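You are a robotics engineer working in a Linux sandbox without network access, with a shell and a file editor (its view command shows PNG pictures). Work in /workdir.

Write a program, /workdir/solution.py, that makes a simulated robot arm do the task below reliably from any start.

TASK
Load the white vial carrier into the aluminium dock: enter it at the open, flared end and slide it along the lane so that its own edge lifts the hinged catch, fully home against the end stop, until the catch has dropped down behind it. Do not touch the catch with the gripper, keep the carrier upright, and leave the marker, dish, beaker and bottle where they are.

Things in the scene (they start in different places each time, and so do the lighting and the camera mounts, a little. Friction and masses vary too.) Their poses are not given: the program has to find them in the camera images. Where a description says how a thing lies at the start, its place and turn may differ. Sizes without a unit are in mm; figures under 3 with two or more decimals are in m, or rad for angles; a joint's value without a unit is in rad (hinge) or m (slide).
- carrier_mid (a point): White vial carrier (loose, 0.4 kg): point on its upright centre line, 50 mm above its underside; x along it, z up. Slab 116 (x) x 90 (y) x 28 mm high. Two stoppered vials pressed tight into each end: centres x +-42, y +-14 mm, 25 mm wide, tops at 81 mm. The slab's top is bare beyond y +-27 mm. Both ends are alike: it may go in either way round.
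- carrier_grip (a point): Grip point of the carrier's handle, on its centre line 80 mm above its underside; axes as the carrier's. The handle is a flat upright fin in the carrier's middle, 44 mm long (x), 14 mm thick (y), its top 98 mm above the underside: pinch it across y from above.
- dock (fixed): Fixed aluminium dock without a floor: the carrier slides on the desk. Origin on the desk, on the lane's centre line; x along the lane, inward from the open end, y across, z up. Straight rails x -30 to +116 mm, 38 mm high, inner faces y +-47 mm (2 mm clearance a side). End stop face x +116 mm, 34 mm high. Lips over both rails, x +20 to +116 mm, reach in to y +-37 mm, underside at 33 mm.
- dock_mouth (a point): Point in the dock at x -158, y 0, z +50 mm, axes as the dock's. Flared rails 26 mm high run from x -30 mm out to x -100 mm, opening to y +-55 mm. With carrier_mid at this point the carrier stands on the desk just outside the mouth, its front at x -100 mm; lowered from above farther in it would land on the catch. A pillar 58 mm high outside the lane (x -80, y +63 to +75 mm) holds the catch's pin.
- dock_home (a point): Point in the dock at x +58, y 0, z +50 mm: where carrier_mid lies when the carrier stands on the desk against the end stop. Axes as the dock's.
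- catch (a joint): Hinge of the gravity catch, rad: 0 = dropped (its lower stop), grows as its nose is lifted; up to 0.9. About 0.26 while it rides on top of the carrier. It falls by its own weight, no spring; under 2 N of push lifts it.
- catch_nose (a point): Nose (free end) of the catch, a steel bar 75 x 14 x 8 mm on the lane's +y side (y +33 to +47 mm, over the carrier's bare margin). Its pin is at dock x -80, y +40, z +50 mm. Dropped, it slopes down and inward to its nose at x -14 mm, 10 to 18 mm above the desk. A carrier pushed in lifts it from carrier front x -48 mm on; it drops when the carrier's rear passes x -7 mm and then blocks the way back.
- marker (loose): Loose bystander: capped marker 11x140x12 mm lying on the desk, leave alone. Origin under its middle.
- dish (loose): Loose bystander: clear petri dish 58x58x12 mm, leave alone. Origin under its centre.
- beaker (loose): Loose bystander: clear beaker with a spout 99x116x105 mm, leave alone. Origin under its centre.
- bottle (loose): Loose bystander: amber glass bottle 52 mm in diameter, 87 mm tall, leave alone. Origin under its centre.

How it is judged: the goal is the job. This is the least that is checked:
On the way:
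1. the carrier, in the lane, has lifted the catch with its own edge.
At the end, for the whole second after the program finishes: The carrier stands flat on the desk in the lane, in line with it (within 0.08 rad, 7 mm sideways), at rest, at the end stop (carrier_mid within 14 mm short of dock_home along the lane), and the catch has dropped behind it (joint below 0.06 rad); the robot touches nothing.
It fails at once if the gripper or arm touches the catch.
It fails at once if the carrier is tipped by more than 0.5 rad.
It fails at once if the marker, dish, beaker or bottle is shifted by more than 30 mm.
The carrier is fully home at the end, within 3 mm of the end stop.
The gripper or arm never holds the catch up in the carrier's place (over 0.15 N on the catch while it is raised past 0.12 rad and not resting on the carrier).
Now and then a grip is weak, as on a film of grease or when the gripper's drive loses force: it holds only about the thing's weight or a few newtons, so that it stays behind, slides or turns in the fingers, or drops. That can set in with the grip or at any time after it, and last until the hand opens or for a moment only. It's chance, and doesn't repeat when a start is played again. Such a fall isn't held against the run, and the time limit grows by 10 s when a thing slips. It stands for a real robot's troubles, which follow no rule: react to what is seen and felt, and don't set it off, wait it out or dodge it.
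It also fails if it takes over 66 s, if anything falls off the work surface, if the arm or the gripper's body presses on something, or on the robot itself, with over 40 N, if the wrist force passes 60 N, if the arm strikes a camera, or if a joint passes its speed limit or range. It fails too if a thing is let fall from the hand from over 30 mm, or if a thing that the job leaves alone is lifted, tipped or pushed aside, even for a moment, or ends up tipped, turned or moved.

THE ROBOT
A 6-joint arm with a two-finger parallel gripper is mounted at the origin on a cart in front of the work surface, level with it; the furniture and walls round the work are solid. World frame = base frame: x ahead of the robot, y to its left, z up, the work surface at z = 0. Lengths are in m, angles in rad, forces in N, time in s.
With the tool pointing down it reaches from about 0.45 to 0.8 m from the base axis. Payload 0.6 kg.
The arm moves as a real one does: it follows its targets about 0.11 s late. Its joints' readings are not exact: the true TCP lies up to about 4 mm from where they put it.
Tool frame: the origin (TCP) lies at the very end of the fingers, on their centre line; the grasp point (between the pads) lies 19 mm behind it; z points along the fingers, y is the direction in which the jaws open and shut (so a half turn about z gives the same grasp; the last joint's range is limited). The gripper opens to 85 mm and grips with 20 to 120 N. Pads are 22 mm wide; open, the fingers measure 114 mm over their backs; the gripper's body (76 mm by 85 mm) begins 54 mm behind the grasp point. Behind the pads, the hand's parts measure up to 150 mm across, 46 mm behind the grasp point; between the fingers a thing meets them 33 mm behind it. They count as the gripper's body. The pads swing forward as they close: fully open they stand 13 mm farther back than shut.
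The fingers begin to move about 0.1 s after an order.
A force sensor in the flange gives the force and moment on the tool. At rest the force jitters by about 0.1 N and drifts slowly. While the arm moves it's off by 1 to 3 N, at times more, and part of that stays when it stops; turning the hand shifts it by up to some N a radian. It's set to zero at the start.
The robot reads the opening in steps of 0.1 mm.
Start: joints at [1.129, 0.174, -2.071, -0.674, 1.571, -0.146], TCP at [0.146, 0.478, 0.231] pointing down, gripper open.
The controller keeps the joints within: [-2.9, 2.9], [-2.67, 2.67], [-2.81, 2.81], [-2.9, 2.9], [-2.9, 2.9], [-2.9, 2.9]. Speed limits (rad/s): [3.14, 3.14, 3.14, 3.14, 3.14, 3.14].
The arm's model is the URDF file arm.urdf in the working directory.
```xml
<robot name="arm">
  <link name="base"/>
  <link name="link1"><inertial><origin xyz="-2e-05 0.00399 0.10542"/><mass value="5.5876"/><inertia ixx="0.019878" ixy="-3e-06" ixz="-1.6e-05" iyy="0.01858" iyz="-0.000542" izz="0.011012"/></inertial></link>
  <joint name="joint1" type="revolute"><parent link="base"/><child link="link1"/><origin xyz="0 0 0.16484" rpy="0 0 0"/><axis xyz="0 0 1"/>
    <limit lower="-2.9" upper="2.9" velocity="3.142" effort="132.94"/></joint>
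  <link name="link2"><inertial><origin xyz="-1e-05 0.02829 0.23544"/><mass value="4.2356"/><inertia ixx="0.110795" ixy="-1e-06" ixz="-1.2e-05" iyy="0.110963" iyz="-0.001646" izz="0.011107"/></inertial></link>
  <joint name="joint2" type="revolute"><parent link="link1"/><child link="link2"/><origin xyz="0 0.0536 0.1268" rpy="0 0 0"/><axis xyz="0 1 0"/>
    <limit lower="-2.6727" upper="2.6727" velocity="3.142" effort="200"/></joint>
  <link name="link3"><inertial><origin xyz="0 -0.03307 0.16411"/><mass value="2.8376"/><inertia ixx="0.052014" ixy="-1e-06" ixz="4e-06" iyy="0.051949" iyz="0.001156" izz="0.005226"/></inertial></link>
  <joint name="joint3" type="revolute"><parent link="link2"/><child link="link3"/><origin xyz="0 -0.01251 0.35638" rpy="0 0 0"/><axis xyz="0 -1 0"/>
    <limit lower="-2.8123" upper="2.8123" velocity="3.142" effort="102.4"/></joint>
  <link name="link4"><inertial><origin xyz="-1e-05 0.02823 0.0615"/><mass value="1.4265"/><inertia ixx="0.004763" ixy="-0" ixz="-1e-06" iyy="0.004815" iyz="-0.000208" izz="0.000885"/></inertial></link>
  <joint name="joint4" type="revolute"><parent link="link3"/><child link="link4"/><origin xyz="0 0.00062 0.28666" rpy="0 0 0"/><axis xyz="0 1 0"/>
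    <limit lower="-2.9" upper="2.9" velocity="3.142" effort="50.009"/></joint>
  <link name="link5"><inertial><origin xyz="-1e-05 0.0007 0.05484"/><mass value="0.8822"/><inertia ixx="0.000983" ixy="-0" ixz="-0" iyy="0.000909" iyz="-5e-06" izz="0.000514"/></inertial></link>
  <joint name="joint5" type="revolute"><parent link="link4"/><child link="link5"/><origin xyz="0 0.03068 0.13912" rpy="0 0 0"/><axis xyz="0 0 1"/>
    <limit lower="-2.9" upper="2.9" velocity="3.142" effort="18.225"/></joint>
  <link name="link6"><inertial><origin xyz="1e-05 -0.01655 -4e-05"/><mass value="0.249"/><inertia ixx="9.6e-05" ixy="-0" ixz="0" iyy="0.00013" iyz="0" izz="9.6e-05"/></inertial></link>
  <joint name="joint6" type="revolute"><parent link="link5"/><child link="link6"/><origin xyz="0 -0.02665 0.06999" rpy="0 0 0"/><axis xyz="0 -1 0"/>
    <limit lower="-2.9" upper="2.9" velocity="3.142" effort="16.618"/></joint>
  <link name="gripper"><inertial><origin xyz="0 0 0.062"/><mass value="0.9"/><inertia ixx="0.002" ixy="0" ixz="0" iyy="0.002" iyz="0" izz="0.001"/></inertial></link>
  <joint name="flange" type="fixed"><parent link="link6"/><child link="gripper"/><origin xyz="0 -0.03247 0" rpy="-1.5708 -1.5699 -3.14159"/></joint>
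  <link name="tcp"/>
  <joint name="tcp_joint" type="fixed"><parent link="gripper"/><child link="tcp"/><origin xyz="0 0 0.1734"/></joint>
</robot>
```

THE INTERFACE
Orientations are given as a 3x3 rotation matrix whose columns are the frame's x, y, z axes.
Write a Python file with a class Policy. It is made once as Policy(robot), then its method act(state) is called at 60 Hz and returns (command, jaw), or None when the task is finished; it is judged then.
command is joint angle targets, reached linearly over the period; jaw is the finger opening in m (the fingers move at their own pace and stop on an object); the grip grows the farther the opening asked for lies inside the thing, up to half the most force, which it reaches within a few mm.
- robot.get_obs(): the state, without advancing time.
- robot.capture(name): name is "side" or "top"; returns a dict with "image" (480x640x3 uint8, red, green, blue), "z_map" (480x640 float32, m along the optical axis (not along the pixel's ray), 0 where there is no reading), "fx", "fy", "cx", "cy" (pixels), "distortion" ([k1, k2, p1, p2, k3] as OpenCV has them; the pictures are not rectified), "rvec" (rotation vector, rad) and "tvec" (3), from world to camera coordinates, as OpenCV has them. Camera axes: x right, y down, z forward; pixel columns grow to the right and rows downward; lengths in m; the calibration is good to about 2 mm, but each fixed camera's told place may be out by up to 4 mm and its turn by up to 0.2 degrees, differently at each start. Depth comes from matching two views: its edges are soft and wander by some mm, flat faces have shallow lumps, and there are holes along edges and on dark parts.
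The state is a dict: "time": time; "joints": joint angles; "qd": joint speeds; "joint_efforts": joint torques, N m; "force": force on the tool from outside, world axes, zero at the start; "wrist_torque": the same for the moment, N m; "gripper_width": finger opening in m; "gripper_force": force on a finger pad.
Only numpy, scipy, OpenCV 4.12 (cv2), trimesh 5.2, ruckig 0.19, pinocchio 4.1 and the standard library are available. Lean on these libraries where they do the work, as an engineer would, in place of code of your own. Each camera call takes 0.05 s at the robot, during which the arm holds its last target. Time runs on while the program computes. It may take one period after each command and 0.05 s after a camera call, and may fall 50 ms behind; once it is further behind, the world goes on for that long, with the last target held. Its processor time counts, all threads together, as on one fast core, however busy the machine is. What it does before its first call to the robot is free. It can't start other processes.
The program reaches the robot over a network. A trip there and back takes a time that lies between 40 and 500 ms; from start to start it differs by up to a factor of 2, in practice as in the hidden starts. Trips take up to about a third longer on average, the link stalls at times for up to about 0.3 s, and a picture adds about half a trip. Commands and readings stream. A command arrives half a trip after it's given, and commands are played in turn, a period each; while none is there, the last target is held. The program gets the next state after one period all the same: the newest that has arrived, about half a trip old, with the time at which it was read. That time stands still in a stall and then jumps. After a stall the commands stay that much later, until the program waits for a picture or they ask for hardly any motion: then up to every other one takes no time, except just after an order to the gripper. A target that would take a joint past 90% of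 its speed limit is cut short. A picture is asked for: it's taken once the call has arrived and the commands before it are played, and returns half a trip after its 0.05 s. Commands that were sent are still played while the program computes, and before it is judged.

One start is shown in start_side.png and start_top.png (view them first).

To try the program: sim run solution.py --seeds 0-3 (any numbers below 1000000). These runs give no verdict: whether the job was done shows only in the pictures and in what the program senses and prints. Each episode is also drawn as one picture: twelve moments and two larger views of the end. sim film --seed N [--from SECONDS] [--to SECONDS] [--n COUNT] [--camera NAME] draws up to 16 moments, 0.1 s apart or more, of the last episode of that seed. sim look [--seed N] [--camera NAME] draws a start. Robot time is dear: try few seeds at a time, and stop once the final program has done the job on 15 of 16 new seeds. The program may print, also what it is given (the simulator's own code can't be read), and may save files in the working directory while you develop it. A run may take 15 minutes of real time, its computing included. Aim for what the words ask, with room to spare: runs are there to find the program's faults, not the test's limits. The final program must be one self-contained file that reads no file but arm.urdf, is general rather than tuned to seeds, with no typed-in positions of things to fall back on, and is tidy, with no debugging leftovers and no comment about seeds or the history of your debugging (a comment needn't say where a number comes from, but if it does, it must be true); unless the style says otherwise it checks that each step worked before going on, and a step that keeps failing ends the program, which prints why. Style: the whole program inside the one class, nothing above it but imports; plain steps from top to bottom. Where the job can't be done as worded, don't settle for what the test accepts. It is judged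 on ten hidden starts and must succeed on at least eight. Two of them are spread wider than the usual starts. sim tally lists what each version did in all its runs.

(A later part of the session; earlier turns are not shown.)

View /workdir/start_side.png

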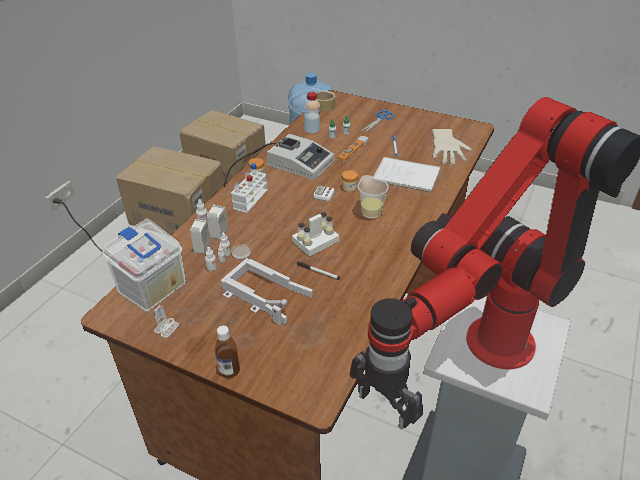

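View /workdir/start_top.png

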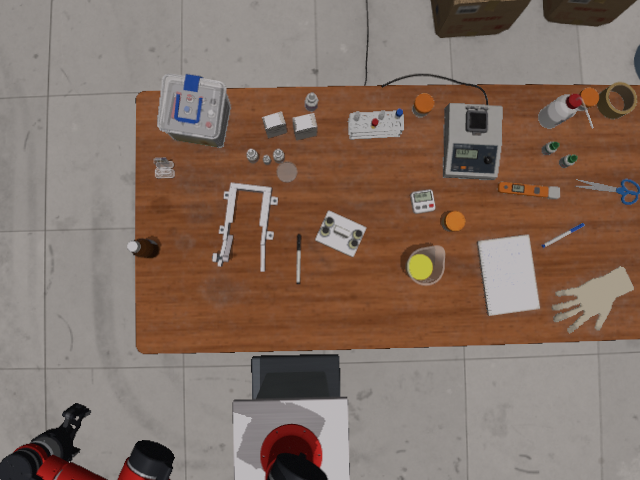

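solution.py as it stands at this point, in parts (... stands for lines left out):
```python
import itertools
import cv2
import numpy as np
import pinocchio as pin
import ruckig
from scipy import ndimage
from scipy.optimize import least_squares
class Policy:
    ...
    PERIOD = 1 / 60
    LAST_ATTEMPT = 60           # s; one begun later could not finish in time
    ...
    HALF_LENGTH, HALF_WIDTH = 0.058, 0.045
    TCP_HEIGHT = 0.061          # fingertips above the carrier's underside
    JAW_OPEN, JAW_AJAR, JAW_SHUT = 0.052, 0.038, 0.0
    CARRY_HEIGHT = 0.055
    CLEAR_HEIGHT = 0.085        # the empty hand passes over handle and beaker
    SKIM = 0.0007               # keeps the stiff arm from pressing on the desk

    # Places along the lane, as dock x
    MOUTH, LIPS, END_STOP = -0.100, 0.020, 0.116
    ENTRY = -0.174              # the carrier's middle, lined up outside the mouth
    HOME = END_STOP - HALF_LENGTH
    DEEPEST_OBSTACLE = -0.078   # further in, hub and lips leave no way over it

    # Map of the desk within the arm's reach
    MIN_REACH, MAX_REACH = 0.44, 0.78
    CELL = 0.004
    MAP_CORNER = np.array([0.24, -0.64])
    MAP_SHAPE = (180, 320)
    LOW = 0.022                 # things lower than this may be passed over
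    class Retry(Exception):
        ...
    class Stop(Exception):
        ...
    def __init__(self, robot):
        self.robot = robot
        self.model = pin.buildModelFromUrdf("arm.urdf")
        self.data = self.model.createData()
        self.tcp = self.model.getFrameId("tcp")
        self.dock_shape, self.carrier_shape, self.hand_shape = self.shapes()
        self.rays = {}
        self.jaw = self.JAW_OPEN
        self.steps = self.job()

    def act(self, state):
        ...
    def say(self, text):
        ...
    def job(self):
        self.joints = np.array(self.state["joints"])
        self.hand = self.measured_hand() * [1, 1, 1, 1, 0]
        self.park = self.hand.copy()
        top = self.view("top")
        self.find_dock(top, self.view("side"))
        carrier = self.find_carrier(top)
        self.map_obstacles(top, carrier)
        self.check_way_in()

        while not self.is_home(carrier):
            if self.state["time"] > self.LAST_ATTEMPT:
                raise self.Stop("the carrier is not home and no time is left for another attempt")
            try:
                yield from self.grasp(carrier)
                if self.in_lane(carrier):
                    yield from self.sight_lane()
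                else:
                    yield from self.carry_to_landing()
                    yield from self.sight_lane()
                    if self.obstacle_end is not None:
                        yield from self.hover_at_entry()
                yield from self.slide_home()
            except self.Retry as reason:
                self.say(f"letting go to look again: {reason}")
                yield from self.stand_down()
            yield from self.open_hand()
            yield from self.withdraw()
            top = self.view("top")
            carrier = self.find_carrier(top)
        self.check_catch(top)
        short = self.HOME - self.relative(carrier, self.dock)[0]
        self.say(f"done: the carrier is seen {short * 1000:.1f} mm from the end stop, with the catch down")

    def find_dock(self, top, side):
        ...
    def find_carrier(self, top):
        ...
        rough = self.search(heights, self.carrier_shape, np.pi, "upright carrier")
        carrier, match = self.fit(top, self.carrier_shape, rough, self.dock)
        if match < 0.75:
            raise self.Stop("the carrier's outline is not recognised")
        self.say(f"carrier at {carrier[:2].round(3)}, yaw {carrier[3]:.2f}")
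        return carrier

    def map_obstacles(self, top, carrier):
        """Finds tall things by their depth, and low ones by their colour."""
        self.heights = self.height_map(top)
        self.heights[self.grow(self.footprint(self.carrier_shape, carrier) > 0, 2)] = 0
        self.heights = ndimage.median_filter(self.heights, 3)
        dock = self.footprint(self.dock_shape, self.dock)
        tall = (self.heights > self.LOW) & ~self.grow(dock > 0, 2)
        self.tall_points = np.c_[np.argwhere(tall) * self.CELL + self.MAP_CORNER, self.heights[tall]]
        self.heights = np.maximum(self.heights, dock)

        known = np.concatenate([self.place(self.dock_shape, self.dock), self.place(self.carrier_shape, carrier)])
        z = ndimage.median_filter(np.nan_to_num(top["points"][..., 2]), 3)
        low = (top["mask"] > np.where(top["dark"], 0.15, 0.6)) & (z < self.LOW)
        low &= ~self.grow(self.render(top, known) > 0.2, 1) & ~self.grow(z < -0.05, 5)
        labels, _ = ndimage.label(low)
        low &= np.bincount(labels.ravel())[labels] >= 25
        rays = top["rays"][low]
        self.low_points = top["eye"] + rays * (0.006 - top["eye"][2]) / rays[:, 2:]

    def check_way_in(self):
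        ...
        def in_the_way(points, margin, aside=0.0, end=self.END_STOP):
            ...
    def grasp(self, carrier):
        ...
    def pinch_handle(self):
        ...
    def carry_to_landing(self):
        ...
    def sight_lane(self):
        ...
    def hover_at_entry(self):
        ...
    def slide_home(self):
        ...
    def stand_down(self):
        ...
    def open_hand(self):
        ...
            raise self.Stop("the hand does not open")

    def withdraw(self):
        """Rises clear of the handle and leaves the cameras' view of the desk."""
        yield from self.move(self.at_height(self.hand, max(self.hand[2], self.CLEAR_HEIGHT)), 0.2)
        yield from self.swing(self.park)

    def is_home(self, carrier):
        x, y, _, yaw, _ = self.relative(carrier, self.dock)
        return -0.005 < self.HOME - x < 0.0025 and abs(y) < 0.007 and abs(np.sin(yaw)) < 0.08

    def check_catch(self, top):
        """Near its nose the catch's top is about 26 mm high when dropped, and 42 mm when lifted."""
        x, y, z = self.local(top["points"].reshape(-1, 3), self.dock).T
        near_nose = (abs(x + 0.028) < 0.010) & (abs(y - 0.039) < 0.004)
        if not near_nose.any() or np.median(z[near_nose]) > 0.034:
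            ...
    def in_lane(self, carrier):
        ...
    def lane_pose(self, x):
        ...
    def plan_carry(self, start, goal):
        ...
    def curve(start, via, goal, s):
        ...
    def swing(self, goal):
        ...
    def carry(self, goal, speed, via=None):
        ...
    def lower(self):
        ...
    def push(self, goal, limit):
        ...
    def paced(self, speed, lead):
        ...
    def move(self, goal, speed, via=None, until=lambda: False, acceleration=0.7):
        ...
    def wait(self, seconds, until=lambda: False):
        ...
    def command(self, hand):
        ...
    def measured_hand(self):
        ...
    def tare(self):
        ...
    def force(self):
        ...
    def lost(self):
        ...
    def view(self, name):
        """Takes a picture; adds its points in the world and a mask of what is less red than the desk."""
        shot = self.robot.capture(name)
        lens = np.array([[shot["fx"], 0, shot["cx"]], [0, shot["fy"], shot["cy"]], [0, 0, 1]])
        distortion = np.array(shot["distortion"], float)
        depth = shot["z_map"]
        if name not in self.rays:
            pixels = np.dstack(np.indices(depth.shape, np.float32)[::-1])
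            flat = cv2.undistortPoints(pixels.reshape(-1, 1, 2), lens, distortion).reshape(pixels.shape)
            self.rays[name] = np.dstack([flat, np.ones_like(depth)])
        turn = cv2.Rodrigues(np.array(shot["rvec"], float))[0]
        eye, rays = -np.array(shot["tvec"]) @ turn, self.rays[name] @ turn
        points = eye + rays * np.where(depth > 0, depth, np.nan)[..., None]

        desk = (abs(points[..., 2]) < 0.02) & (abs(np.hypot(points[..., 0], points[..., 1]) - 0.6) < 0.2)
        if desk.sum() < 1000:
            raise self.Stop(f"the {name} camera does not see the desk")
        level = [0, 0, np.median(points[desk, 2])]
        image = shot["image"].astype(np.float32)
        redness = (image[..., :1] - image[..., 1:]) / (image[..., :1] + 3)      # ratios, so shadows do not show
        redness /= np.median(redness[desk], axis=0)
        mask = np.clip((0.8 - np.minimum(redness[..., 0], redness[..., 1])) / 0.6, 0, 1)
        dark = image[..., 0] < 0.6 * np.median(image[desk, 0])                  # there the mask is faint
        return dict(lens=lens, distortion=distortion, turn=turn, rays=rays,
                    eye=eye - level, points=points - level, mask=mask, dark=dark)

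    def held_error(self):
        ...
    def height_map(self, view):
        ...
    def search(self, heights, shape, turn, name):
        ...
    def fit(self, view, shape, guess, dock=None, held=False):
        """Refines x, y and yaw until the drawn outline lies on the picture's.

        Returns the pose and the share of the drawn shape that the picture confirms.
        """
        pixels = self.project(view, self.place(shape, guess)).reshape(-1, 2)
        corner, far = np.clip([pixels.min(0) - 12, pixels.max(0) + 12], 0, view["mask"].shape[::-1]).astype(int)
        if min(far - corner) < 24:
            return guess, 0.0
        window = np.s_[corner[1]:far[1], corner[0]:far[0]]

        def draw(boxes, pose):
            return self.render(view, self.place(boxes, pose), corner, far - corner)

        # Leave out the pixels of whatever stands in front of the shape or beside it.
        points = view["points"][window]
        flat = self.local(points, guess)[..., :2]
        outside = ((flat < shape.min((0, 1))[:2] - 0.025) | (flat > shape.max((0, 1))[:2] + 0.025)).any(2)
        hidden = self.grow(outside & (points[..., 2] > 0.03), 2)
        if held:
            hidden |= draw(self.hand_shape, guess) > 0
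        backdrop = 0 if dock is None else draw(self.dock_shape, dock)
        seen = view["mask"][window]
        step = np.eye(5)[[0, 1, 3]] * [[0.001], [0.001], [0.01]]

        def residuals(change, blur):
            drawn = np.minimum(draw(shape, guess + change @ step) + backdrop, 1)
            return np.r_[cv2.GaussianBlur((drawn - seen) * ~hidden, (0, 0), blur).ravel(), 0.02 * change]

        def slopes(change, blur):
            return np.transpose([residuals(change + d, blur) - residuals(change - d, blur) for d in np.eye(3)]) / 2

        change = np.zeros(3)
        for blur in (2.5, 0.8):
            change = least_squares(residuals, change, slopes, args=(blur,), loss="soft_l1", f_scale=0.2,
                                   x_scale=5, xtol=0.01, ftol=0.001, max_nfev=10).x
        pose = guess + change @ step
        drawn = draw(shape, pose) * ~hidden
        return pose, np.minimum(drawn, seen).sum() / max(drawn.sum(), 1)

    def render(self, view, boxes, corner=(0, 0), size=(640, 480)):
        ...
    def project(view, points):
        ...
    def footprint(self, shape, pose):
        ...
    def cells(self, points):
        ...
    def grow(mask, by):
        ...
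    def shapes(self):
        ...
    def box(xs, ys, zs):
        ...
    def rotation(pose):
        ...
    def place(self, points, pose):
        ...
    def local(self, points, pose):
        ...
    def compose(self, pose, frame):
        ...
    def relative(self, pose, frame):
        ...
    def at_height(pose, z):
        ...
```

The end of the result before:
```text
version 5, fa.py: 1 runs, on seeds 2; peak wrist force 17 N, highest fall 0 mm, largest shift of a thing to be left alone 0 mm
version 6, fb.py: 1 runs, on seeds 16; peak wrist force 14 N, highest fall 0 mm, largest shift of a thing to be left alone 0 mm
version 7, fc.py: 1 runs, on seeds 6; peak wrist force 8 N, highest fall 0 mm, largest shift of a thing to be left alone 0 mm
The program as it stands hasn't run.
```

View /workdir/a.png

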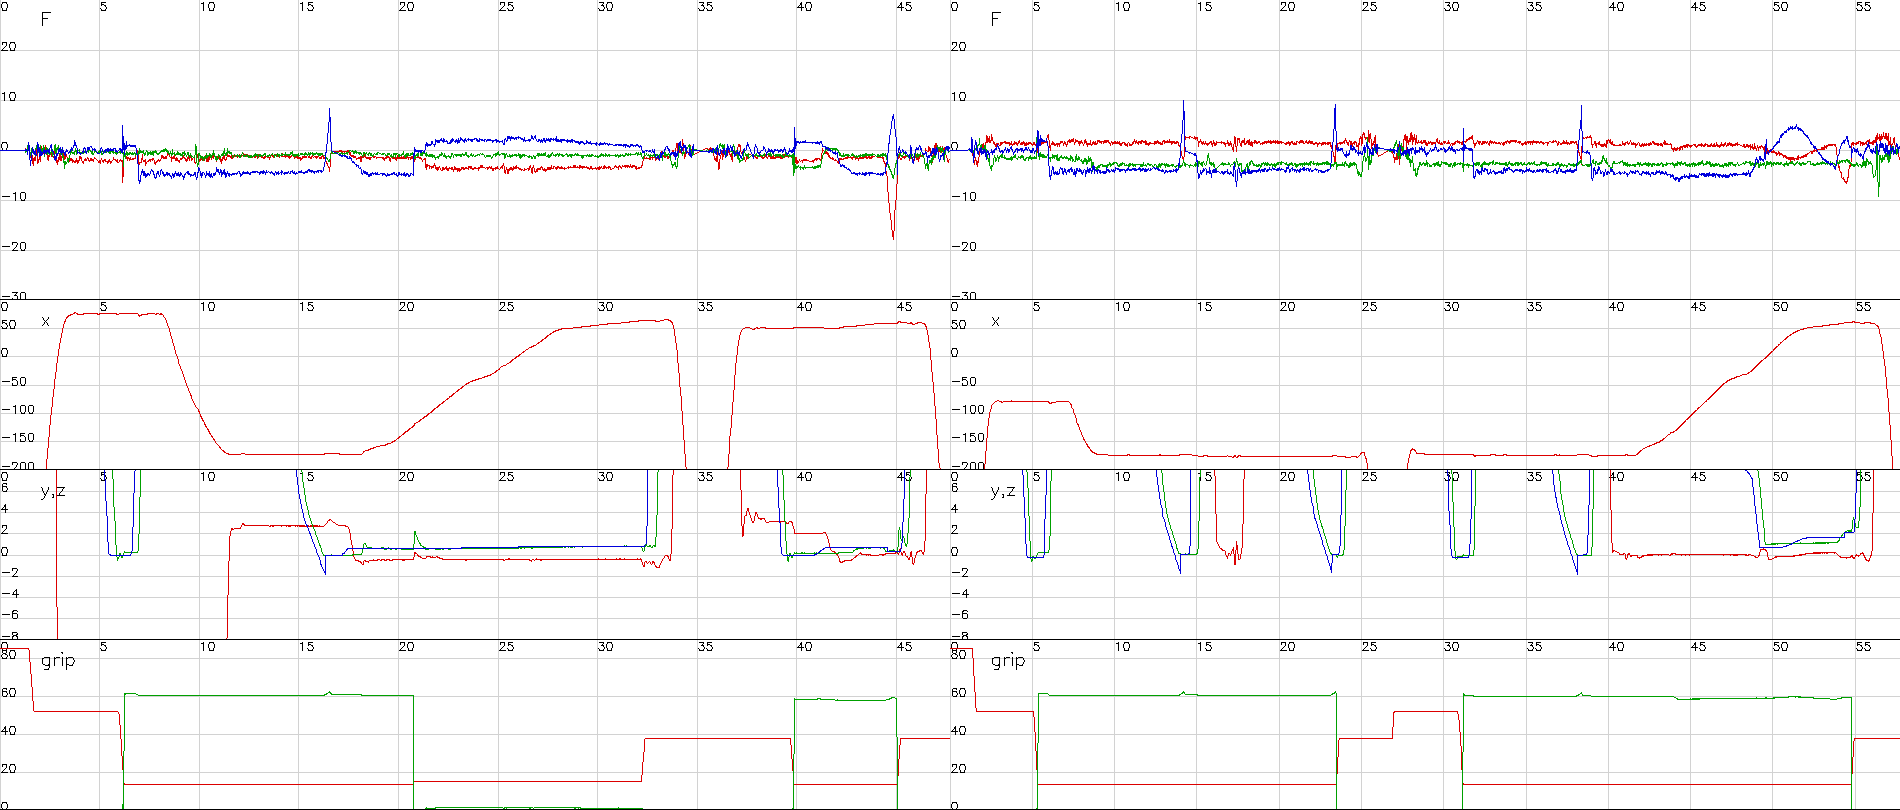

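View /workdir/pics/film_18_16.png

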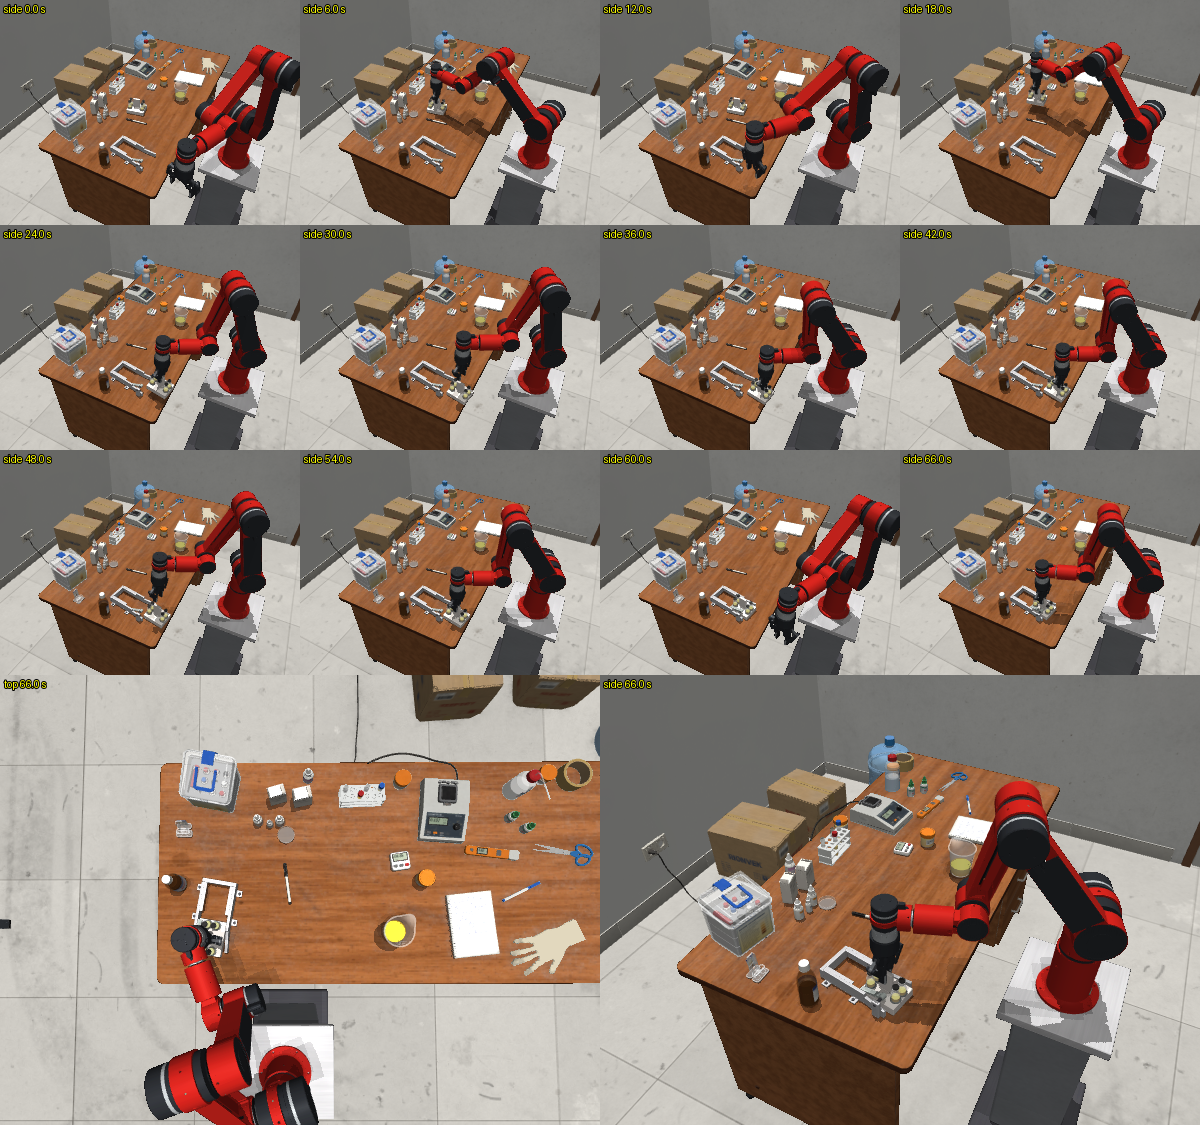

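```bash
cd /workdir; cp solution.py old.py; python - <<'E'
s=open('solution.py').read()
def rep(a,b):
    global s
    assert a in s,a
    s=s.replace(a,b)
rep("        self.rays = {}\n","        self.rays, self.clutter = {}, {}\n")
rep('''        top = self.view("top")
        self.find_dock(top, self.view("side"))
        carrier = self.find_carrier(top)
''','''        top, side = self.view("top"), self.view("side")
        self.find_dock(top, side)
        carrier = self.find_carrier(top)
        self.note_clutter(top, self.dock, carrier)
        self.note_clutter(side, self.dock_side, carrier + self.dock_side - self.dock)
''')
rep('''    def map_obstacles(''','''    def note_clutter(self, view, dock, carrier):
        """Remembers the pixels that show neither desk, dock nor carrier."""
        known = np.concatenate([self.place(self.dock_shape, dock), self.place(self.carrier_shape, carrier)])
        things = view["mask"] > np.where(view["dark"], 0.15, 0.6)
        self.clutter[view["name"]] = things & ~self.grow(self.render(view, known) > 0.2, 1)

    def map_obstacles(''')
rep('''        known = np.concatenate([self.place(self.dock_shape, self.dock), self.place(self.carrier_shape, carrier)])
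''','')
rep('''        low = (top["mask"] > np.where(top["dark"], 0.15, 0.6)) & (z < self.LOW)
        low &= ~self.grow(self.render(top, known) > 0.2, 1) & ~self.grow(z < -0.05, 5)
''','''        low = self.clutter["top"] & (z < self.LOW) & ~self.grow(z < -0.05, 5)
''')
rep("return dict(lens=lens","return dict(name=name, lens=lens")
rep("        # Leave out the pixels of whatever stands in front of the shape or beside it.\n","        # Leave out the floor, and whatever stands in front of the shape or beside it.\n")
rep('''        hidden = self.grow(outside & (points[..., 2] > 0.03), 2)
''','''        hidden = self.grow((outside & (points[..., 2] > 0.03)) | (points[..., 2] < -0.03), 2)
        if view["name"] in self.clutter:
            hidden |= self.grow(self.clutter[view["name"]][window], 1)
''')
rep('''        while not self.is_home(carrier):
''','''        failures = []
        while not self.is_home(carrier):
            if failures and failures.count(failures[-1]) == 3:
                raise self.Stop(f"three times {failures[-1]}")
''')
rep('''                self.say(f"letting go''','''                failures.append(str(reason))
                self.say(f"letting go''')
open('solution.py','w').write(s)
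E
cat > replay.py <<'E'
import pickle,glob,numpy as np,solution,old
np.set_printoptions(suppress=True,precision=1)
for f in sorted(glob.glob('data/r*')):
    L,C,S=pickle.load(open(f,'rb'));print(f)
    class R:
        def capture(s,n): return s.c
    r=R();p=solution.Policy(r);p.state=L[0][0];p.say=lambda t:0;V=[]
    for n,t,c in C: r.c=c;V.append(p.view(n))
    p.find_dock(V[0],V[1]);c=p.find_carrier(V[0]);p.note_clutter(V[0],p.dock,c);p.note_clutter(V[1],p.dock_side,c+p.dock_side-p.dock)
    for (n,t,_),v in list(zip(C,V))[2:]:
        if n=='top': print('  top',p.relative(p.find_carrier(v),p.dock)*1e3);continue
        i=max(i for i,l in enumerate(L) if l[0]['time']<t);e=p.relative(L[i][1],L[i][2]);o=[]
        for F in(old.Policy.fit,solution.Policy.fit):
            s,m=F(p,v,p.carrier_shape,p.compose(e,p.dock_side),p.dock_side,True);o+=[(p.relative(s,p.dock_side)-e)[[0,1,3]]*1e3,round(m,2)]
        print('  side',*o)
E
python replay.py; cat solution.py tail.txt > dbg.py; sim run dbg.py --seeds 16,35,43,32
```

```text
data/r1799216141123.pkl
  side [  3.4   0.2 -17.2] 0.96 [  3.4   0.2 -17.2] 0.96
  top [57.4  0.1  0.  -1.5  0. ]
data/r1799216143182.pkl
  side [-0.9 -5.1 -2.5] 0.97 [-0.9 -5.1 -2.5] 0.97
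  top [57.1 -3.3  0.  -3.3  0. ]
data/r1799216497290.pkl
  side [ 7.4 -2.5 -4.2] 0.96 [ 7.4 -2.5 -4.2] 0.96
  top [58.  -0.2  0.  -8.1  0. ]
data/r1799216497996.pkl
  side [ 1. -1. 10.] 0.97 [ 1. -1. 10.] 0.97
  top [57.5 -0.8  0.  -3.7  0. ]
data/r1799216499236.pkl
  side [ 2.5 -7.2 -1.8] 0.98 [ 2.6 -6.9 -3.1] 0.99
  side [-2.4  1.4  9.4] 0.97 [-2.1  1.3  6.1] 0.97
  top [ 57.5   0.    0.  -18.4   0. ]
data/r1799216501622.pkl
  side [  4.1   0.4 -16.4] 0.93 [  3.9   0.5 -10.4] 0.93
  side [-1.9  0.8 19.2] 0.92 [-1.6  1.  13.7] 0.91
  top [57.6 -1.6  0.  -7.2  0. ]
data/r1799217920155.pkl
  side [  4.5   3.1 -20.7] 0.97 [  4.5   3.1 -20.7] 0.97
  top [ 48.3   3.6   0.  -13.4   0. ]
  side [  2.   -0.4 -26.7] 1.0 [  2.   -0.4 -26.7] 1.0
  top [57.5  0.4  0.   5.5  0. ]
data/r1799218107604.pkl
  side [ 2.2 -6.6 -0.5] 0.98 [ 2.4 -6.2 -5.8] 0.99
  side [-1.8  1.1 15. ] 0.98 [-1.7  0.9 17.5] 0.98
  top [-172.8   70.6    0.    -9.2    0. ]
  side [ 0.3  0.  -3.3] 0.98 [ 0.4  0.1 -1.4] 0.98
  side [-0.8 -0.2 -6.6] 0.97 [ -0.4   0.  -12.6] 0.96
  top [ 57.3   0.1   0.  -14.2   0. ]
seed 16: ran (35.83 s, 0.96 s of it while the program computed)
  peaks (forces smoothed over 0.04 s; joint_speed as a share of its limit): {'wrist_N': 13.7, 'joint_speed': 0.34}
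  printed:
    [  0.0 s] dock at [0.497 0.232], yaw -0.17
    [  0.0 s] carrier at [ 0.666 -0.112], yaw 0.19
       held [  2.9  -4.7   0.  -14.5   0. ] lane z -0.0
    [ 18.1 s] lane corrected by [-2.9  4.7] mm
       push False [53.   0.   0.7  0.   0. ]
       push True [57.3  0.1  0.5  0.   0. ]
    [ 31.1 s] end stop felt
    [ 34.0 s] carrier at [0.554 0.227], yaw -0.18
    [ 34.0 s] done: the carrier is seen 1.1 mm from the end stop, with the catch down
    data/r1799218268050.pkl
seed 35: ran (37.53 s, 0.9 s of it while the program computed)
  peaks (forces smoothed over 0.04 s; joint_speed as a share of its limit): {'wrist_N': 13.03, 'joint_speed': 0.35}
  printed:
    [  0.0 s] dock at [ 0.524 -0.271], yaw 0.18
    [  0.0 s] carrier at [0.649 0.063], yaw -1.21
       held [-4.1 -3.4  0.   3.6  0. ] lane z -0.0
    [ 18.7 s] lane corrected by [4.1 3.4] mm
       push False [53.1 -0.5  0.7  0.   0. ]
       push True [57.8 -0.7  0.4  0.   0. ]
    [ 32.1 s] end stop felt
    [ 35.8 s] carrier at [ 0.58  -0.259], yaw 0.18
    [ 35.8 s] done: the carrier is seen 0.9 mm from the end stop, with the catch down
    data/r1799218270039.pkl
seed 43: ran (2.47 s, 0.66 s of it while the program computed)
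  peaks (forces smoothed over 0.04 s; joint_speed as a share of its limit): {'wrist_N': 0.43, 'joint_speed': 0.0}
  printed:
    [  0.0 s] dock at [0.631 0.025], yaw 0.14
    [  0.0 s] carrier at [ 0.572 -0.213], yaw -0.05
    [  0.0 s] stopped, job not done: a low thing lies in the way, up to dock x -24 mm: the carrier cannot get past without disturbing it
    data/r1799218236145.pkl
seed 32: ran (33.39 s, 0.81 s of it while the program computed)
  peaks (forces smoothed over 0.04 s; joint_speed as a share of its limit): {'wrist_N': 20.66, 'joint_speed': 0.33}
  printed:
    [  0.0 s] dock at [0.618 0.113], yaw 0.13
    [  0.0 s] carrier at [ 0.601 -0.088], yaw -0.57
       held [ 1.6 -0.5  0.   7.5  0. ] lane z -0.2
    [ 15.3 s] lane corrected by [-1.6  0.5] mm
       push False [53.  -0.   0.7  0.   0. ]
       push True [57.3 -0.1  0.6  0.   0. ]
    [ 28.2 s] end stop felt
    [ 31.5 s] carrier at [0.676 0.121], yaw 0.12
    [ 31.5 s] done: the carrier is seen -0.1 mm from the end stop, with the catch down
    data/r1799218268860.pkl
seed 16 drawn, picture: /workdir/pics/film_23_16.png
seed 32 drawn, picture: /workdir/pics/film_23_32.png
seed 35 drawn, picture: /workdir/pics/film_23_35.png
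4 run
```

```bash
cd /workdir; python - <<'E'
s=open('solution.py').read()
def rep(a,b):
    global s
    assert a in s,a
    s=s.replace(a,b)
rep('''    def is_home(self, carrier):
        x, y, _, yaw, _ = self.relative(carrier, self.dock)
        return -0.005 < self.HOME - x < 0.0025 and abs(y) < 0.007 and abs(np.sin(yaw)) < 0.08
''','''    def is_home(self, carrier):
        """Between the rails the carrier cannot be out of line, so only its depth counts."""
        return self.in_lane(carrier) and self.relative(carrier, self.dock)[0] > self.HOME - 0.0025
''')
rep("# further in, hub and lips leave no way over it","# further in, hub and lips leave no safe way over it")
rep("{short * 1000:.1f}","{abs(short) * 1000:.1f}")
open('solution.py','w').write(s)
E
sim run solution.py --seeds 1000-1007
```

```text
seed 1000: ran (35.02 s, 1.32 s of it while the program computed)
  peaks (forces smoothed over 0.04 s; joint_speed as a share of its limit): {'wrist_N': 16.73, 'joint_speed': 0.32}
  printed:
    [  0.0 s] dock at [0.64  0.106], yaw -0.15
    [  0.0 s] carrier at [ 0.633 -0.14 ], yaw -0.65
    [ 16.4 s] lane corrected by [-2.   2.1] mm
    [ 30.0 s] end stop felt
    [ 33.1 s] carrier at [0.697 0.095], yaw -0.15
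    [ 33.1 s] done: the carrier is seen 0.2 mm from the end stop, with the catch down
seed 1001: ran (36.11 s, 1.25 s of it while the program computed)
  peaks (forces smoothed over 0.04 s; joint_speed as a share of its limit): {'wrist_N': 20.0, 'joint_speed': 0.32}
  printed:
    [  0.0 s] dock at [0.589 0.229], yaw 0.14
    [  0.0 s] carrier at [ 0.566 -0.202], yaw -1.24
    [ 17.4 s] lane corrected by [-2.9  3.3] mm
    [ 31.4 s] end stop felt
    [ 34.3 s] carrier at [0.646 0.237], yaw 0.14
    [ 34.3 s] done: the carrier is seen 0.3 mm from the end stop, with the catch down
seed 1002: ran (36.54 s, 1.48 s of it while the program computed)
  peaks (forces smoothed over 0.04 s; joint_speed as a share of its limit): {'wrist_N': 5.44, 'joint_speed': 0.35}
  printed:
    [  0.0 s] dock at [0.558 0.161], yaw 0.09
    [  0.0 s] carrier at [ 0.554 -0.256], yaw 0.25
    [ 16.6 s] lane corrected by [-2.2  7.2] mm
    [ 32.0 s] letting go to look again: the end stop was not felt: the carrier has slid in the fingers
    [ 34.8 s] carrier at [0.615 0.165], yaw 0.07
    [ 34.8 s] done: the carrier is seen 0.7 mm from the end stop, with the catch down
seed 1003: ran (36.93 s, 1.38 s of it while the program computed)
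  peaks (forces smoothed over 0.04 s; joint_speed as a share of its limit): {'wrist_N': 20.28, 'joint_speed': 0.34}
  printed:
    [  0.0 s] dock at [ 0.569 -0.193], yaw -0.06
    [  0.0 s] carrier at [0.636 0.179], yaw 0.77
    [ 17.8 s] lane corrected by [-0.1  3. ] mm
    [ 31.5 s] end stop felt
    [ 35.1 s] carrier at [ 0.627 -0.194], yaw -0.06
    [ 35.1 s] done: the carrier is seen 0.0 mm from the end stop, with the catch down
seed 1004: ran (35.87 s, 0.72 s of it while the program computed)
  peaks (forces smoothed over 0.04 s; joint_speed as a share of its limit): {'wrist_N': 14.54, 'joint_speed': 0.32}
  printed:
    [  0.0 s] dock at [0.599 0.19 ], yaw -0.05
    [  0.0 s] carrier at [ 0.513 -0.218], yaw -1.18
    [ 16.9 s] lane corrected by [3.3 6. ] mm
    [ 30.9 s] end stop felt
    [ 34.0 s] carrier at [0.656 0.184], yaw -0.06
    [ 34.0 s] done: the carrier is seen 1.1 mm from the end stop, with the catch down
seed 1005: ran (35.4 s, 1.12 s of it while the program computed)
  peaks (forces smoothed over 0.04 s; joint_speed as a share of its limit): {'wrist_N': 16.47, 'joint_speed': 0.32}
  printed:
    [  0.0 s] dock at [0.564 0.128], yaw 0.06
    [  0.0 s] carrier at [ 0.588 -0.121], yaw -1.36
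    [ 16.7 s] lane corrected by [-0.3  2.3] mm
    [ 30.3 s] end stop felt
    [ 33.3 s] carrier at [0.621 0.133], yaw 0.05
    [ 33.3 s] done: the carrier is seen 0.6 mm from the end stop, with the catch down
seed 1006: ran (35.62 s, 1.27 s of it while the program computed)
  peaks (forces smoothed over 0.04 s; joint_speed as a share of its limit): {'wrist_N': 11.79, 'joint_speed': 0.35}
  printed:
    [  0.0 s] dock at [ 0.614 -0.206], yaw -0.10
    [  0.0 s] carrier at [0.636 0.16 ], yaw 0.95
    [ 16.4 s] lane corrected by [-3.5  4.2] mm
    [ 30.3 s] end stop felt
    [ 33.9 s] carrier at [ 0.672 -0.213], yaw -0.10
    [ 33.9 s] done: the carrier is seen 0.1 mm from the end stop, with the catch down
seed 1007: ran (35.34 s, 0.88 s of it while the program computed)
  peaks (forces smoothed over 0.04 s; joint_speed as a share of its limit): {'wrist_N': 7.99, 'joint_speed': 0.34}
  printed:
    [  0.0 s] dock at [ 0.609 -0.221], yaw -0.12
    [  0.0 s] carrier at [0.604 0.158], yaw 0.52
    [ 15.5 s] lane corrected by [-3.8  7.4] mm
    [ 29.8 s] end stop felt
    [ 33.5 s] carrier at [ 0.667 -0.228], yaw -0.13
    [ 33.5 s] done: the carrier is seen 0.2 mm from the end stop, with the catch down
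seed 1000 drawn, picture: /workdir/pics/film_31_1000.png
seed 1001 drawn, picture: /workdir/pics/film_31_1001.png
seed 1002 drawn, picture: /workdir/pics/film_31_1002.png
seed 1003 drawn, picture: /workdir/pics/film_31_1003.png
seed 1004 drawn, picture: /workdir/pics/film_31_1004.png
seed 1005 drawn, picture: /workdir/pics/film_31_1005.png
seed 1006 drawn, picture: /workdir/pics/film_31_1006.png
seed 1007 drawn, picture: /workdir/pics/film_31_1007.png
8 run
```

```bash
cd /workdir; sim run solution.py --seeds 1008-1015; sim tally | tail -2
```

```text
seed 1008: ran (35.86 s, 0.94 s of it while the program computed)
  peaks (forces smoothed over 0.04 s; joint_speed as a share of its limit): {'wrist_N': 19.71, 'joint_speed': 0.32}
  printed:
    [  0.0 s] dock at [0.629 0.225], yaw 0.17
    [  0.0 s] carrier at [ 0.604 -0.103], yaw -0.74
    [ 16.8 s] lane corrected by [-0.6  4.1] mm
    [ 30.8 s] end stop felt
    [ 33.8 s] carrier at [0.686 0.234], yaw 0.17
    [ 33.8 s] done: the carrier is seen 0.4 mm from the end stop, with the catch down
seed 1009: ran (33.86 s, 0.82 s of it while the program computed)
  peaks (forces smoothed over 0.04 s; joint_speed as a share of its limit): {'wrist_N': 11.04, 'joint_speed': 0.36}
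  printed:
    [  0.0 s] dock at [0.633 0.159], yaw -0.09
    [  0.0 s] carrier at [ 0.512 -0.244], yaw 0.42
    [ 16.0 s] lane corrected by [-6.9  4.9] mm
    [ 29.1 s] end stop felt
    [ 32.1 s] carrier at [0.69  0.151], yaw -0.09
    [ 32.1 s] done: the carrier is seen 0.6 mm from the end stop, with the catch down
seed 1010: ran (35.15 s, 1.3 s of it while the program computed)
  peaks (forces smoothed over 0.04 s; joint_speed as a share of its limit): {'wrist_N': 16.38, 'joint_speed': 0.34}
  printed:
    [  0.0 s] dock at [0.606 0.209], yaw 0.11
    [  0.0 s] carrier at [ 0.648 -0.151], yaw 0.28
    [ 15.4 s] the carrier has slid in the fingers: gripping it afresh
    [ 17.5 s] lane corrected by [-3.4  0.9] mm
    [ 30.1 s] end stop felt
    [ 33.1 s] carrier at [0.663 0.217], yaw 0.10
    [ 33.1 s] done: the carrier is seen 0.3 mm from the end stop, with the catch down
seed 1011: ran (36.58 s, 1.22 s of it while the program computed)
  peaks (forces smoothed over 0.04 s; joint_speed as a share of its limit): {'wrist_N': 15.48, 'joint_speed': 0.34}
  printed:
    [  0.0 s] dock at [ 0.588 -0.157], yaw -0.17
    [  0.0 s] carrier at [0.525 0.116], yaw -1.00
    [ 16.7 s] lane corrected by [-0.5  4.5] mm
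    [ 30.9 s] end stop felt
    [ 34.5 s] carrier at [ 0.646 -0.166], yaw -0.17
    [ 34.5 s] done: the carrier is seen 0.3 mm from the end stop, with the catch down
seed 1012: ran (36.32 s, 1.29 s of it while the program computed)
  peaks (forces smoothed over 0.04 s; joint_speed as a share of its limit): {'wrist_N': 12.38, 'joint_speed': 0.34}
  printed:
    [  0.0 s] dock at [ 0.552 -0.198], yaw -0.03
    [  0.0 s] carrier at [0.593 0.114], yaw 0.07
    [ 17.3 s] lane corrected by [1.3 3.2] mm
    [ 30.9 s] end stop felt
    [ 34.5 s] carrier at [ 0.61  -0.198], yaw -0.03
    [ 34.5 s] done: the carrier is seen 0.6 mm from the end stop, with the catch down
seed 1013: ran (36.83 s, 0.88 s of it while the program computed)
  peaks (forces smoothed over 0.04 s; joint_speed as a share of its limit): {'wrist_N': 15.67, 'joint_speed': 0.38}
  printed:
    [  0.0 s] dock at [ 0.592 -0.237], yaw 0.01
    [  0.0 s] carrier at [0.496 0.28 ], yaw -0.60
    [ 17.6 s] lane corrected by [2.2 5.2] mm
    [ 31.2 s] end stop felt
    [ 34.8 s] carrier at [ 0.65  -0.233], yaw 0.00
    [ 34.8 s] done: the carrier is seen 0.1 mm from the end stop, with the catch down
seed 1014: ran (36.9 s, 1.07 s of it while the program computed)
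  peaks (forces smoothed over 0.04 s; joint_speed as a share of its limit): {'wrist_N': 13.48, 'joint_speed': 0.35}
  printed:
    [  0.0 s] dock at [ 0.571 -0.213], yaw 0.20
    [  0.0 s] carrier at [0.59  0.233], yaw 0.54
    [ 18.0 s] lane corrected by [-0.2  4.8] mm
    [ 31.4 s] end stop felt
    [ 35.0 s] carrier at [ 0.628 -0.204], yaw 0.20
    [ 35.0 s] done: the carrier is seen 0.6 mm from the end stop, with the catch down
seed 1015: ran (2.89 s, 1.19 s of it while the program computed)
  peaks (forces smoothed over 0.04 s; joint_speed as a share of its limit): {'wrist_N': 0.43, 'joint_speed': 0.0}
  printed:
    [  0.0 s] dock at [ 0.595 -0.021], yaw 0.16
    [  0.0 s] carrier at [0.505 0.281], yaw 1.03
    [  0.0 s] stopped, job not done: a low thing lies in the way, up to dock x 14 mm: the carrier cannot get past without disturbing it
seed 1008 drawn, picture: /workdir/pics/film_39_1008.png
seed 1009 drawn, picture: /workdir/pics/film_39_1009.png
seed 1010 drawn, picture: /workdir/pics/film_39_1010.png
seed 1011 drawn, picture: /workdir/pics/film_39_1011.png
seed 1012 drawn, picture: /workdir/pics/film_39_1012.png
seed 1013 drawn, picture: /workdir/pics/film_39_1013.png
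seed 1014 drawn, picture: /workdir/pics/film_39_1014.png
8 run
version 8, dbg.py: 4 runs, on seeds 16,32,35,43; peak wrist force 21 N, highest fall 0 mm, largest shift of a thing to be left alone 0 mm
version 9, solution.py as it stands: 16 runs, on seeds 1000-1015; peak wrist force 20 N, highest fall 0 mm, largest shift of a thing to be left alone 0 mm
```

```bash
cd /workdir; f=$(sim look --seed 1015 --camera top | awk '{print $2}'); python - $f <<'E'
import cv2,numpy as np,sys
d=[(.64,.106),(.589,.229),(.558,.161),(.569,-.193),(.599,.19),(.564,.128),(.614,-.206),(.609,-.221),(.629,.225),(.633,.159),(.606,.209),(.588,-.157),(.552,-.198),(.592,-.237),(.571,-.213),(.595,-.021)]
T=[]
for i,(x,y) in enumerate(d):
    im=cv2.imread(sys.argv[1]) if i==15 else cv2.resize(cv2.imread(f'pics/film_{31 if i<8 else 39}_{1000+i}.png')[675:,:600],(640,480))
    u,v=int(292-y*358),int(448-x*358);t=cv2.resize(im[v-65:v+60,u-62:u+63],(450,450),interpolation=cv2.INTER_CUBIC);cv2.putText(t,str(1000+i),(5,25),0,.8,(0,255,0),2);T.append(t)
cv2.imwrite('a.png',np.vstack([np.hstack(T[i:i+4]) for i in range(0,16,4)]))
E
mkdir -p dev; mv grab.py viz.py mont.py p1.py sag.py off.py plot.py replay.py old.py dbg.py f[abc].py tail.txt m[012].png b.png data dev/; sed -n 1,110p solution.py; wc -l solution.py
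```

View /workdir/a.png

```text
import itertools

import cv2
import numpy as np
import pinocchio as pin
import ruckig
from scipy import ndimage
from scipy.optimize import least_squares


class Policy:
    """Loads the vial carrier into the dock; job() lists the steps.

    A pose is (x, y, z, yaw, pitch), with pitch positive nose down. The carrier's
    pose is that of the middle of its underside. The hand's pose is the one that
    a properly held carrier would have. Lengths are in m, except in box().
    """

    PERIOD = 1 / 60
    LAST_ATTEMPT = 60           # s; one begun later could not finish in time

    # Carrier and hand
    HALF_LENGTH, HALF_WIDTH = 0.058, 0.045
    TCP_HEIGHT = 0.061          # fingertips above the carrier's underside
    JAW_OPEN, JAW_AJAR, JAW_SHUT = 0.052, 0.038, 0.0
    CARRY_HEIGHT = 0.055
    CLEAR_HEIGHT = 0.085        # the empty hand passes over handle and beaker
    SKIM = 0.0007               # keeps the stiff arm from pressing on the desk

    # Places along the lane, as dock x
    MOUTH, LIPS, END_STOP = -0.100, 0.020, 0.116
    ENTRY = -0.174              # the carrier's middle, lined up outside the mouth
    HOME = END_STOP - HALF_LENGTH
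    DEEPEST_OBSTACLE = -0.078   # further in, hub and lips leave no safe way over it

    # Map of the desk within the arm's reach
    MIN_REACH, MAX_REACH = 0.44, 0.78
    CELL = 0.004
    MAP_CORNER = np.array([0.24, -0.64])
    MAP_SHAPE = (180, 320)
    LOW = 0.022                 # things lower than this may be passed over

    class Retry(Exception):
        """A step went wrong: let go, look again and carry on from there."""

    class Stop(Exception):
        """The job cannot be done."""

    def __init__(self, robot):
        self.robot = robot
        self.model = pin.buildModelFromUrdf("arm.urdf")
        self.data = self.model.createData()
        self.tcp = self.model.getFrameId("tcp")
        self.dock_shape, self.carrier_shape, self.hand_shape = self.shapes()
        self.rays, self.clutter = {}, {}
        self.jaw = self.JAW_OPEN
        self.steps = self.job()

    def act(self, state):
        self.state = state
        try:
            return next(self.steps, None)
        except (self.Stop, self.Retry) as reason:
            self.say(f"stopped, job not done: {reason}")
            return None

    def say(self, text):
        print(f"[{self.state['time']:5.1f} s] {text}")

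    # ------------------------------------------------------------------ steps

    def job(self):
        self.joints = np.array(self.state["joints"])
        self.hand = self.measured_hand() * [1, 1, 1, 1, 0]
        self.park = self.hand.copy()
        top, side = self.view("top"), self.view("side")
        self.find_dock(top, side)
        carrier = self.find_carrier(top)
        self.note_clutter(top, self.dock, carrier)
        self.note_clutter(side, self.dock_side, carrier + self.dock_side - self.dock)
        self.map_obstacles(top, carrier)
        self.check_way_in()

        failures = []
        while not self.is_home(carrier):
            if failures and failures.count(failures[-1]) == 3:
                raise self.Stop(f"three times {failures[-1]}")
            if self.state["time"] > self.LAST_ATTEMPT:
                raise self.Stop("the carrier is not home and no time is left for another attempt")
            try:
                yield from self.grasp(carrier)
                if self.in_lane(carrier):
                    yield from self.sight_lane()
                else:
                    yield from self.carry_to_landing()
                    yield from self.sight_lane()
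                    if self.obstacle_end is not None:
                        yield from self.hover_at_entry()
                yield from self.slide_home()
            except self.Retry as reason:
                failures.append(str(reason))
                self.say(f"letting go to look again: {reason}")
                yield from self.stand_down()
            yield from self.open_hand()
            yield from self.withdraw()
            top = self.view("top")
            carrier = self.find_carrier(top)
        self.check_catch(top)
        short = self.HOME - self.relative(carrier, self.dock)[0]
        self.say(f"done: the carrier is seen {abs(short) * 1000:.1f} mm from the end stop, with the catch down")
643 solution.py
```

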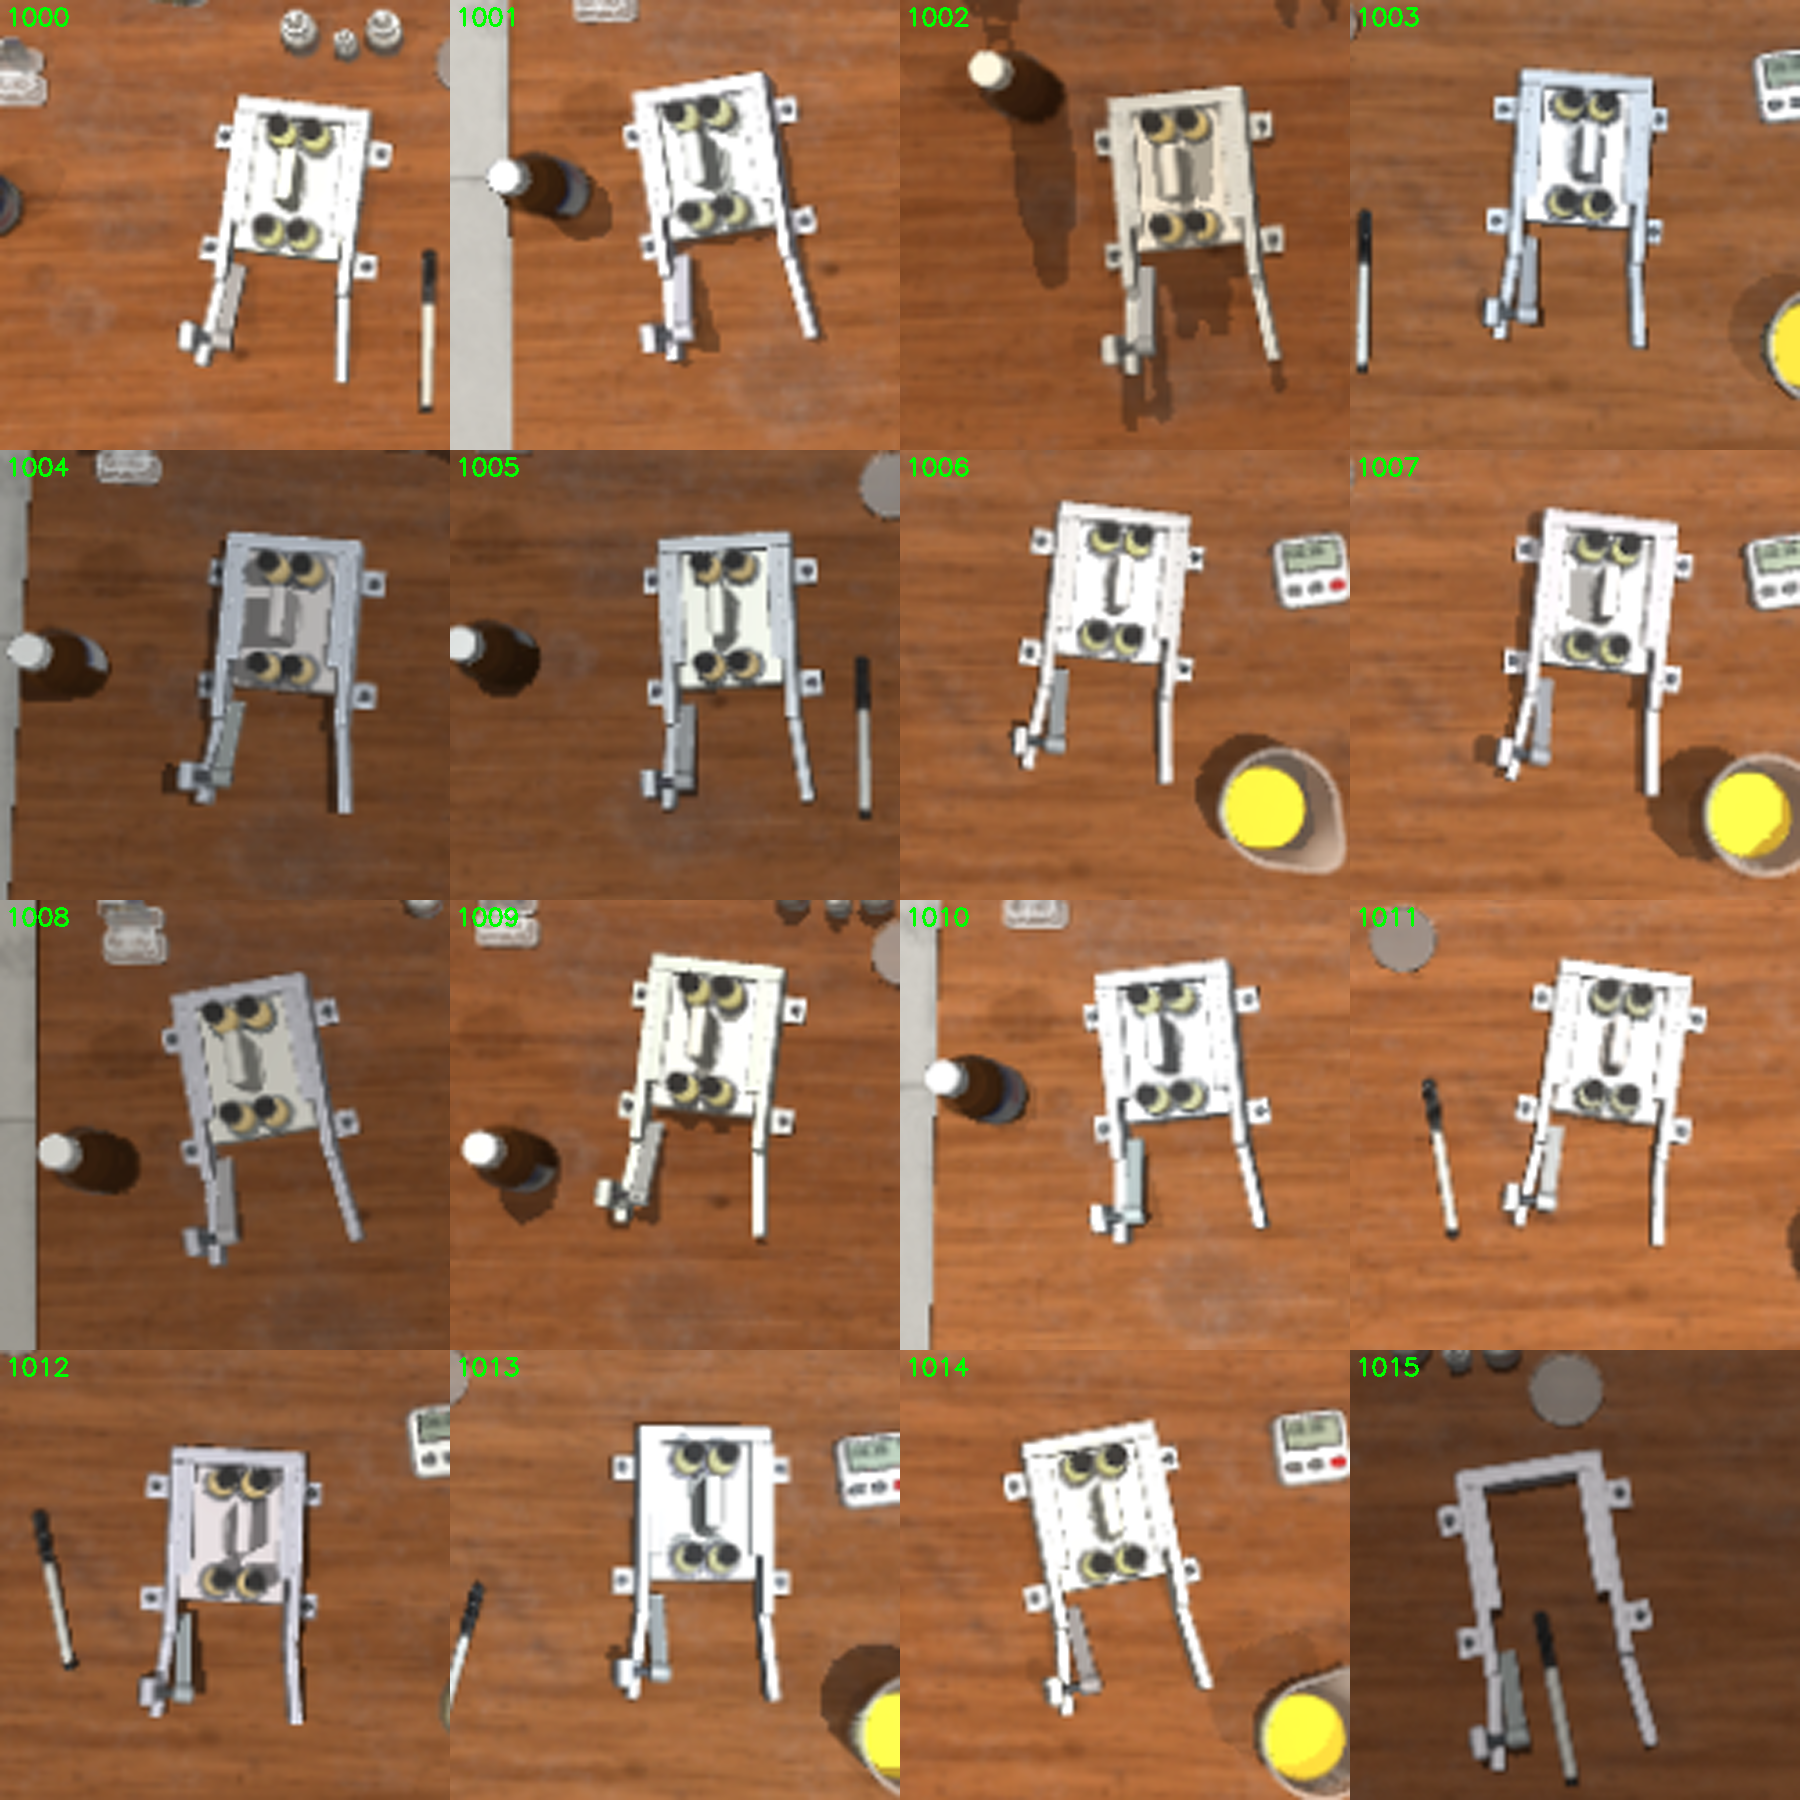

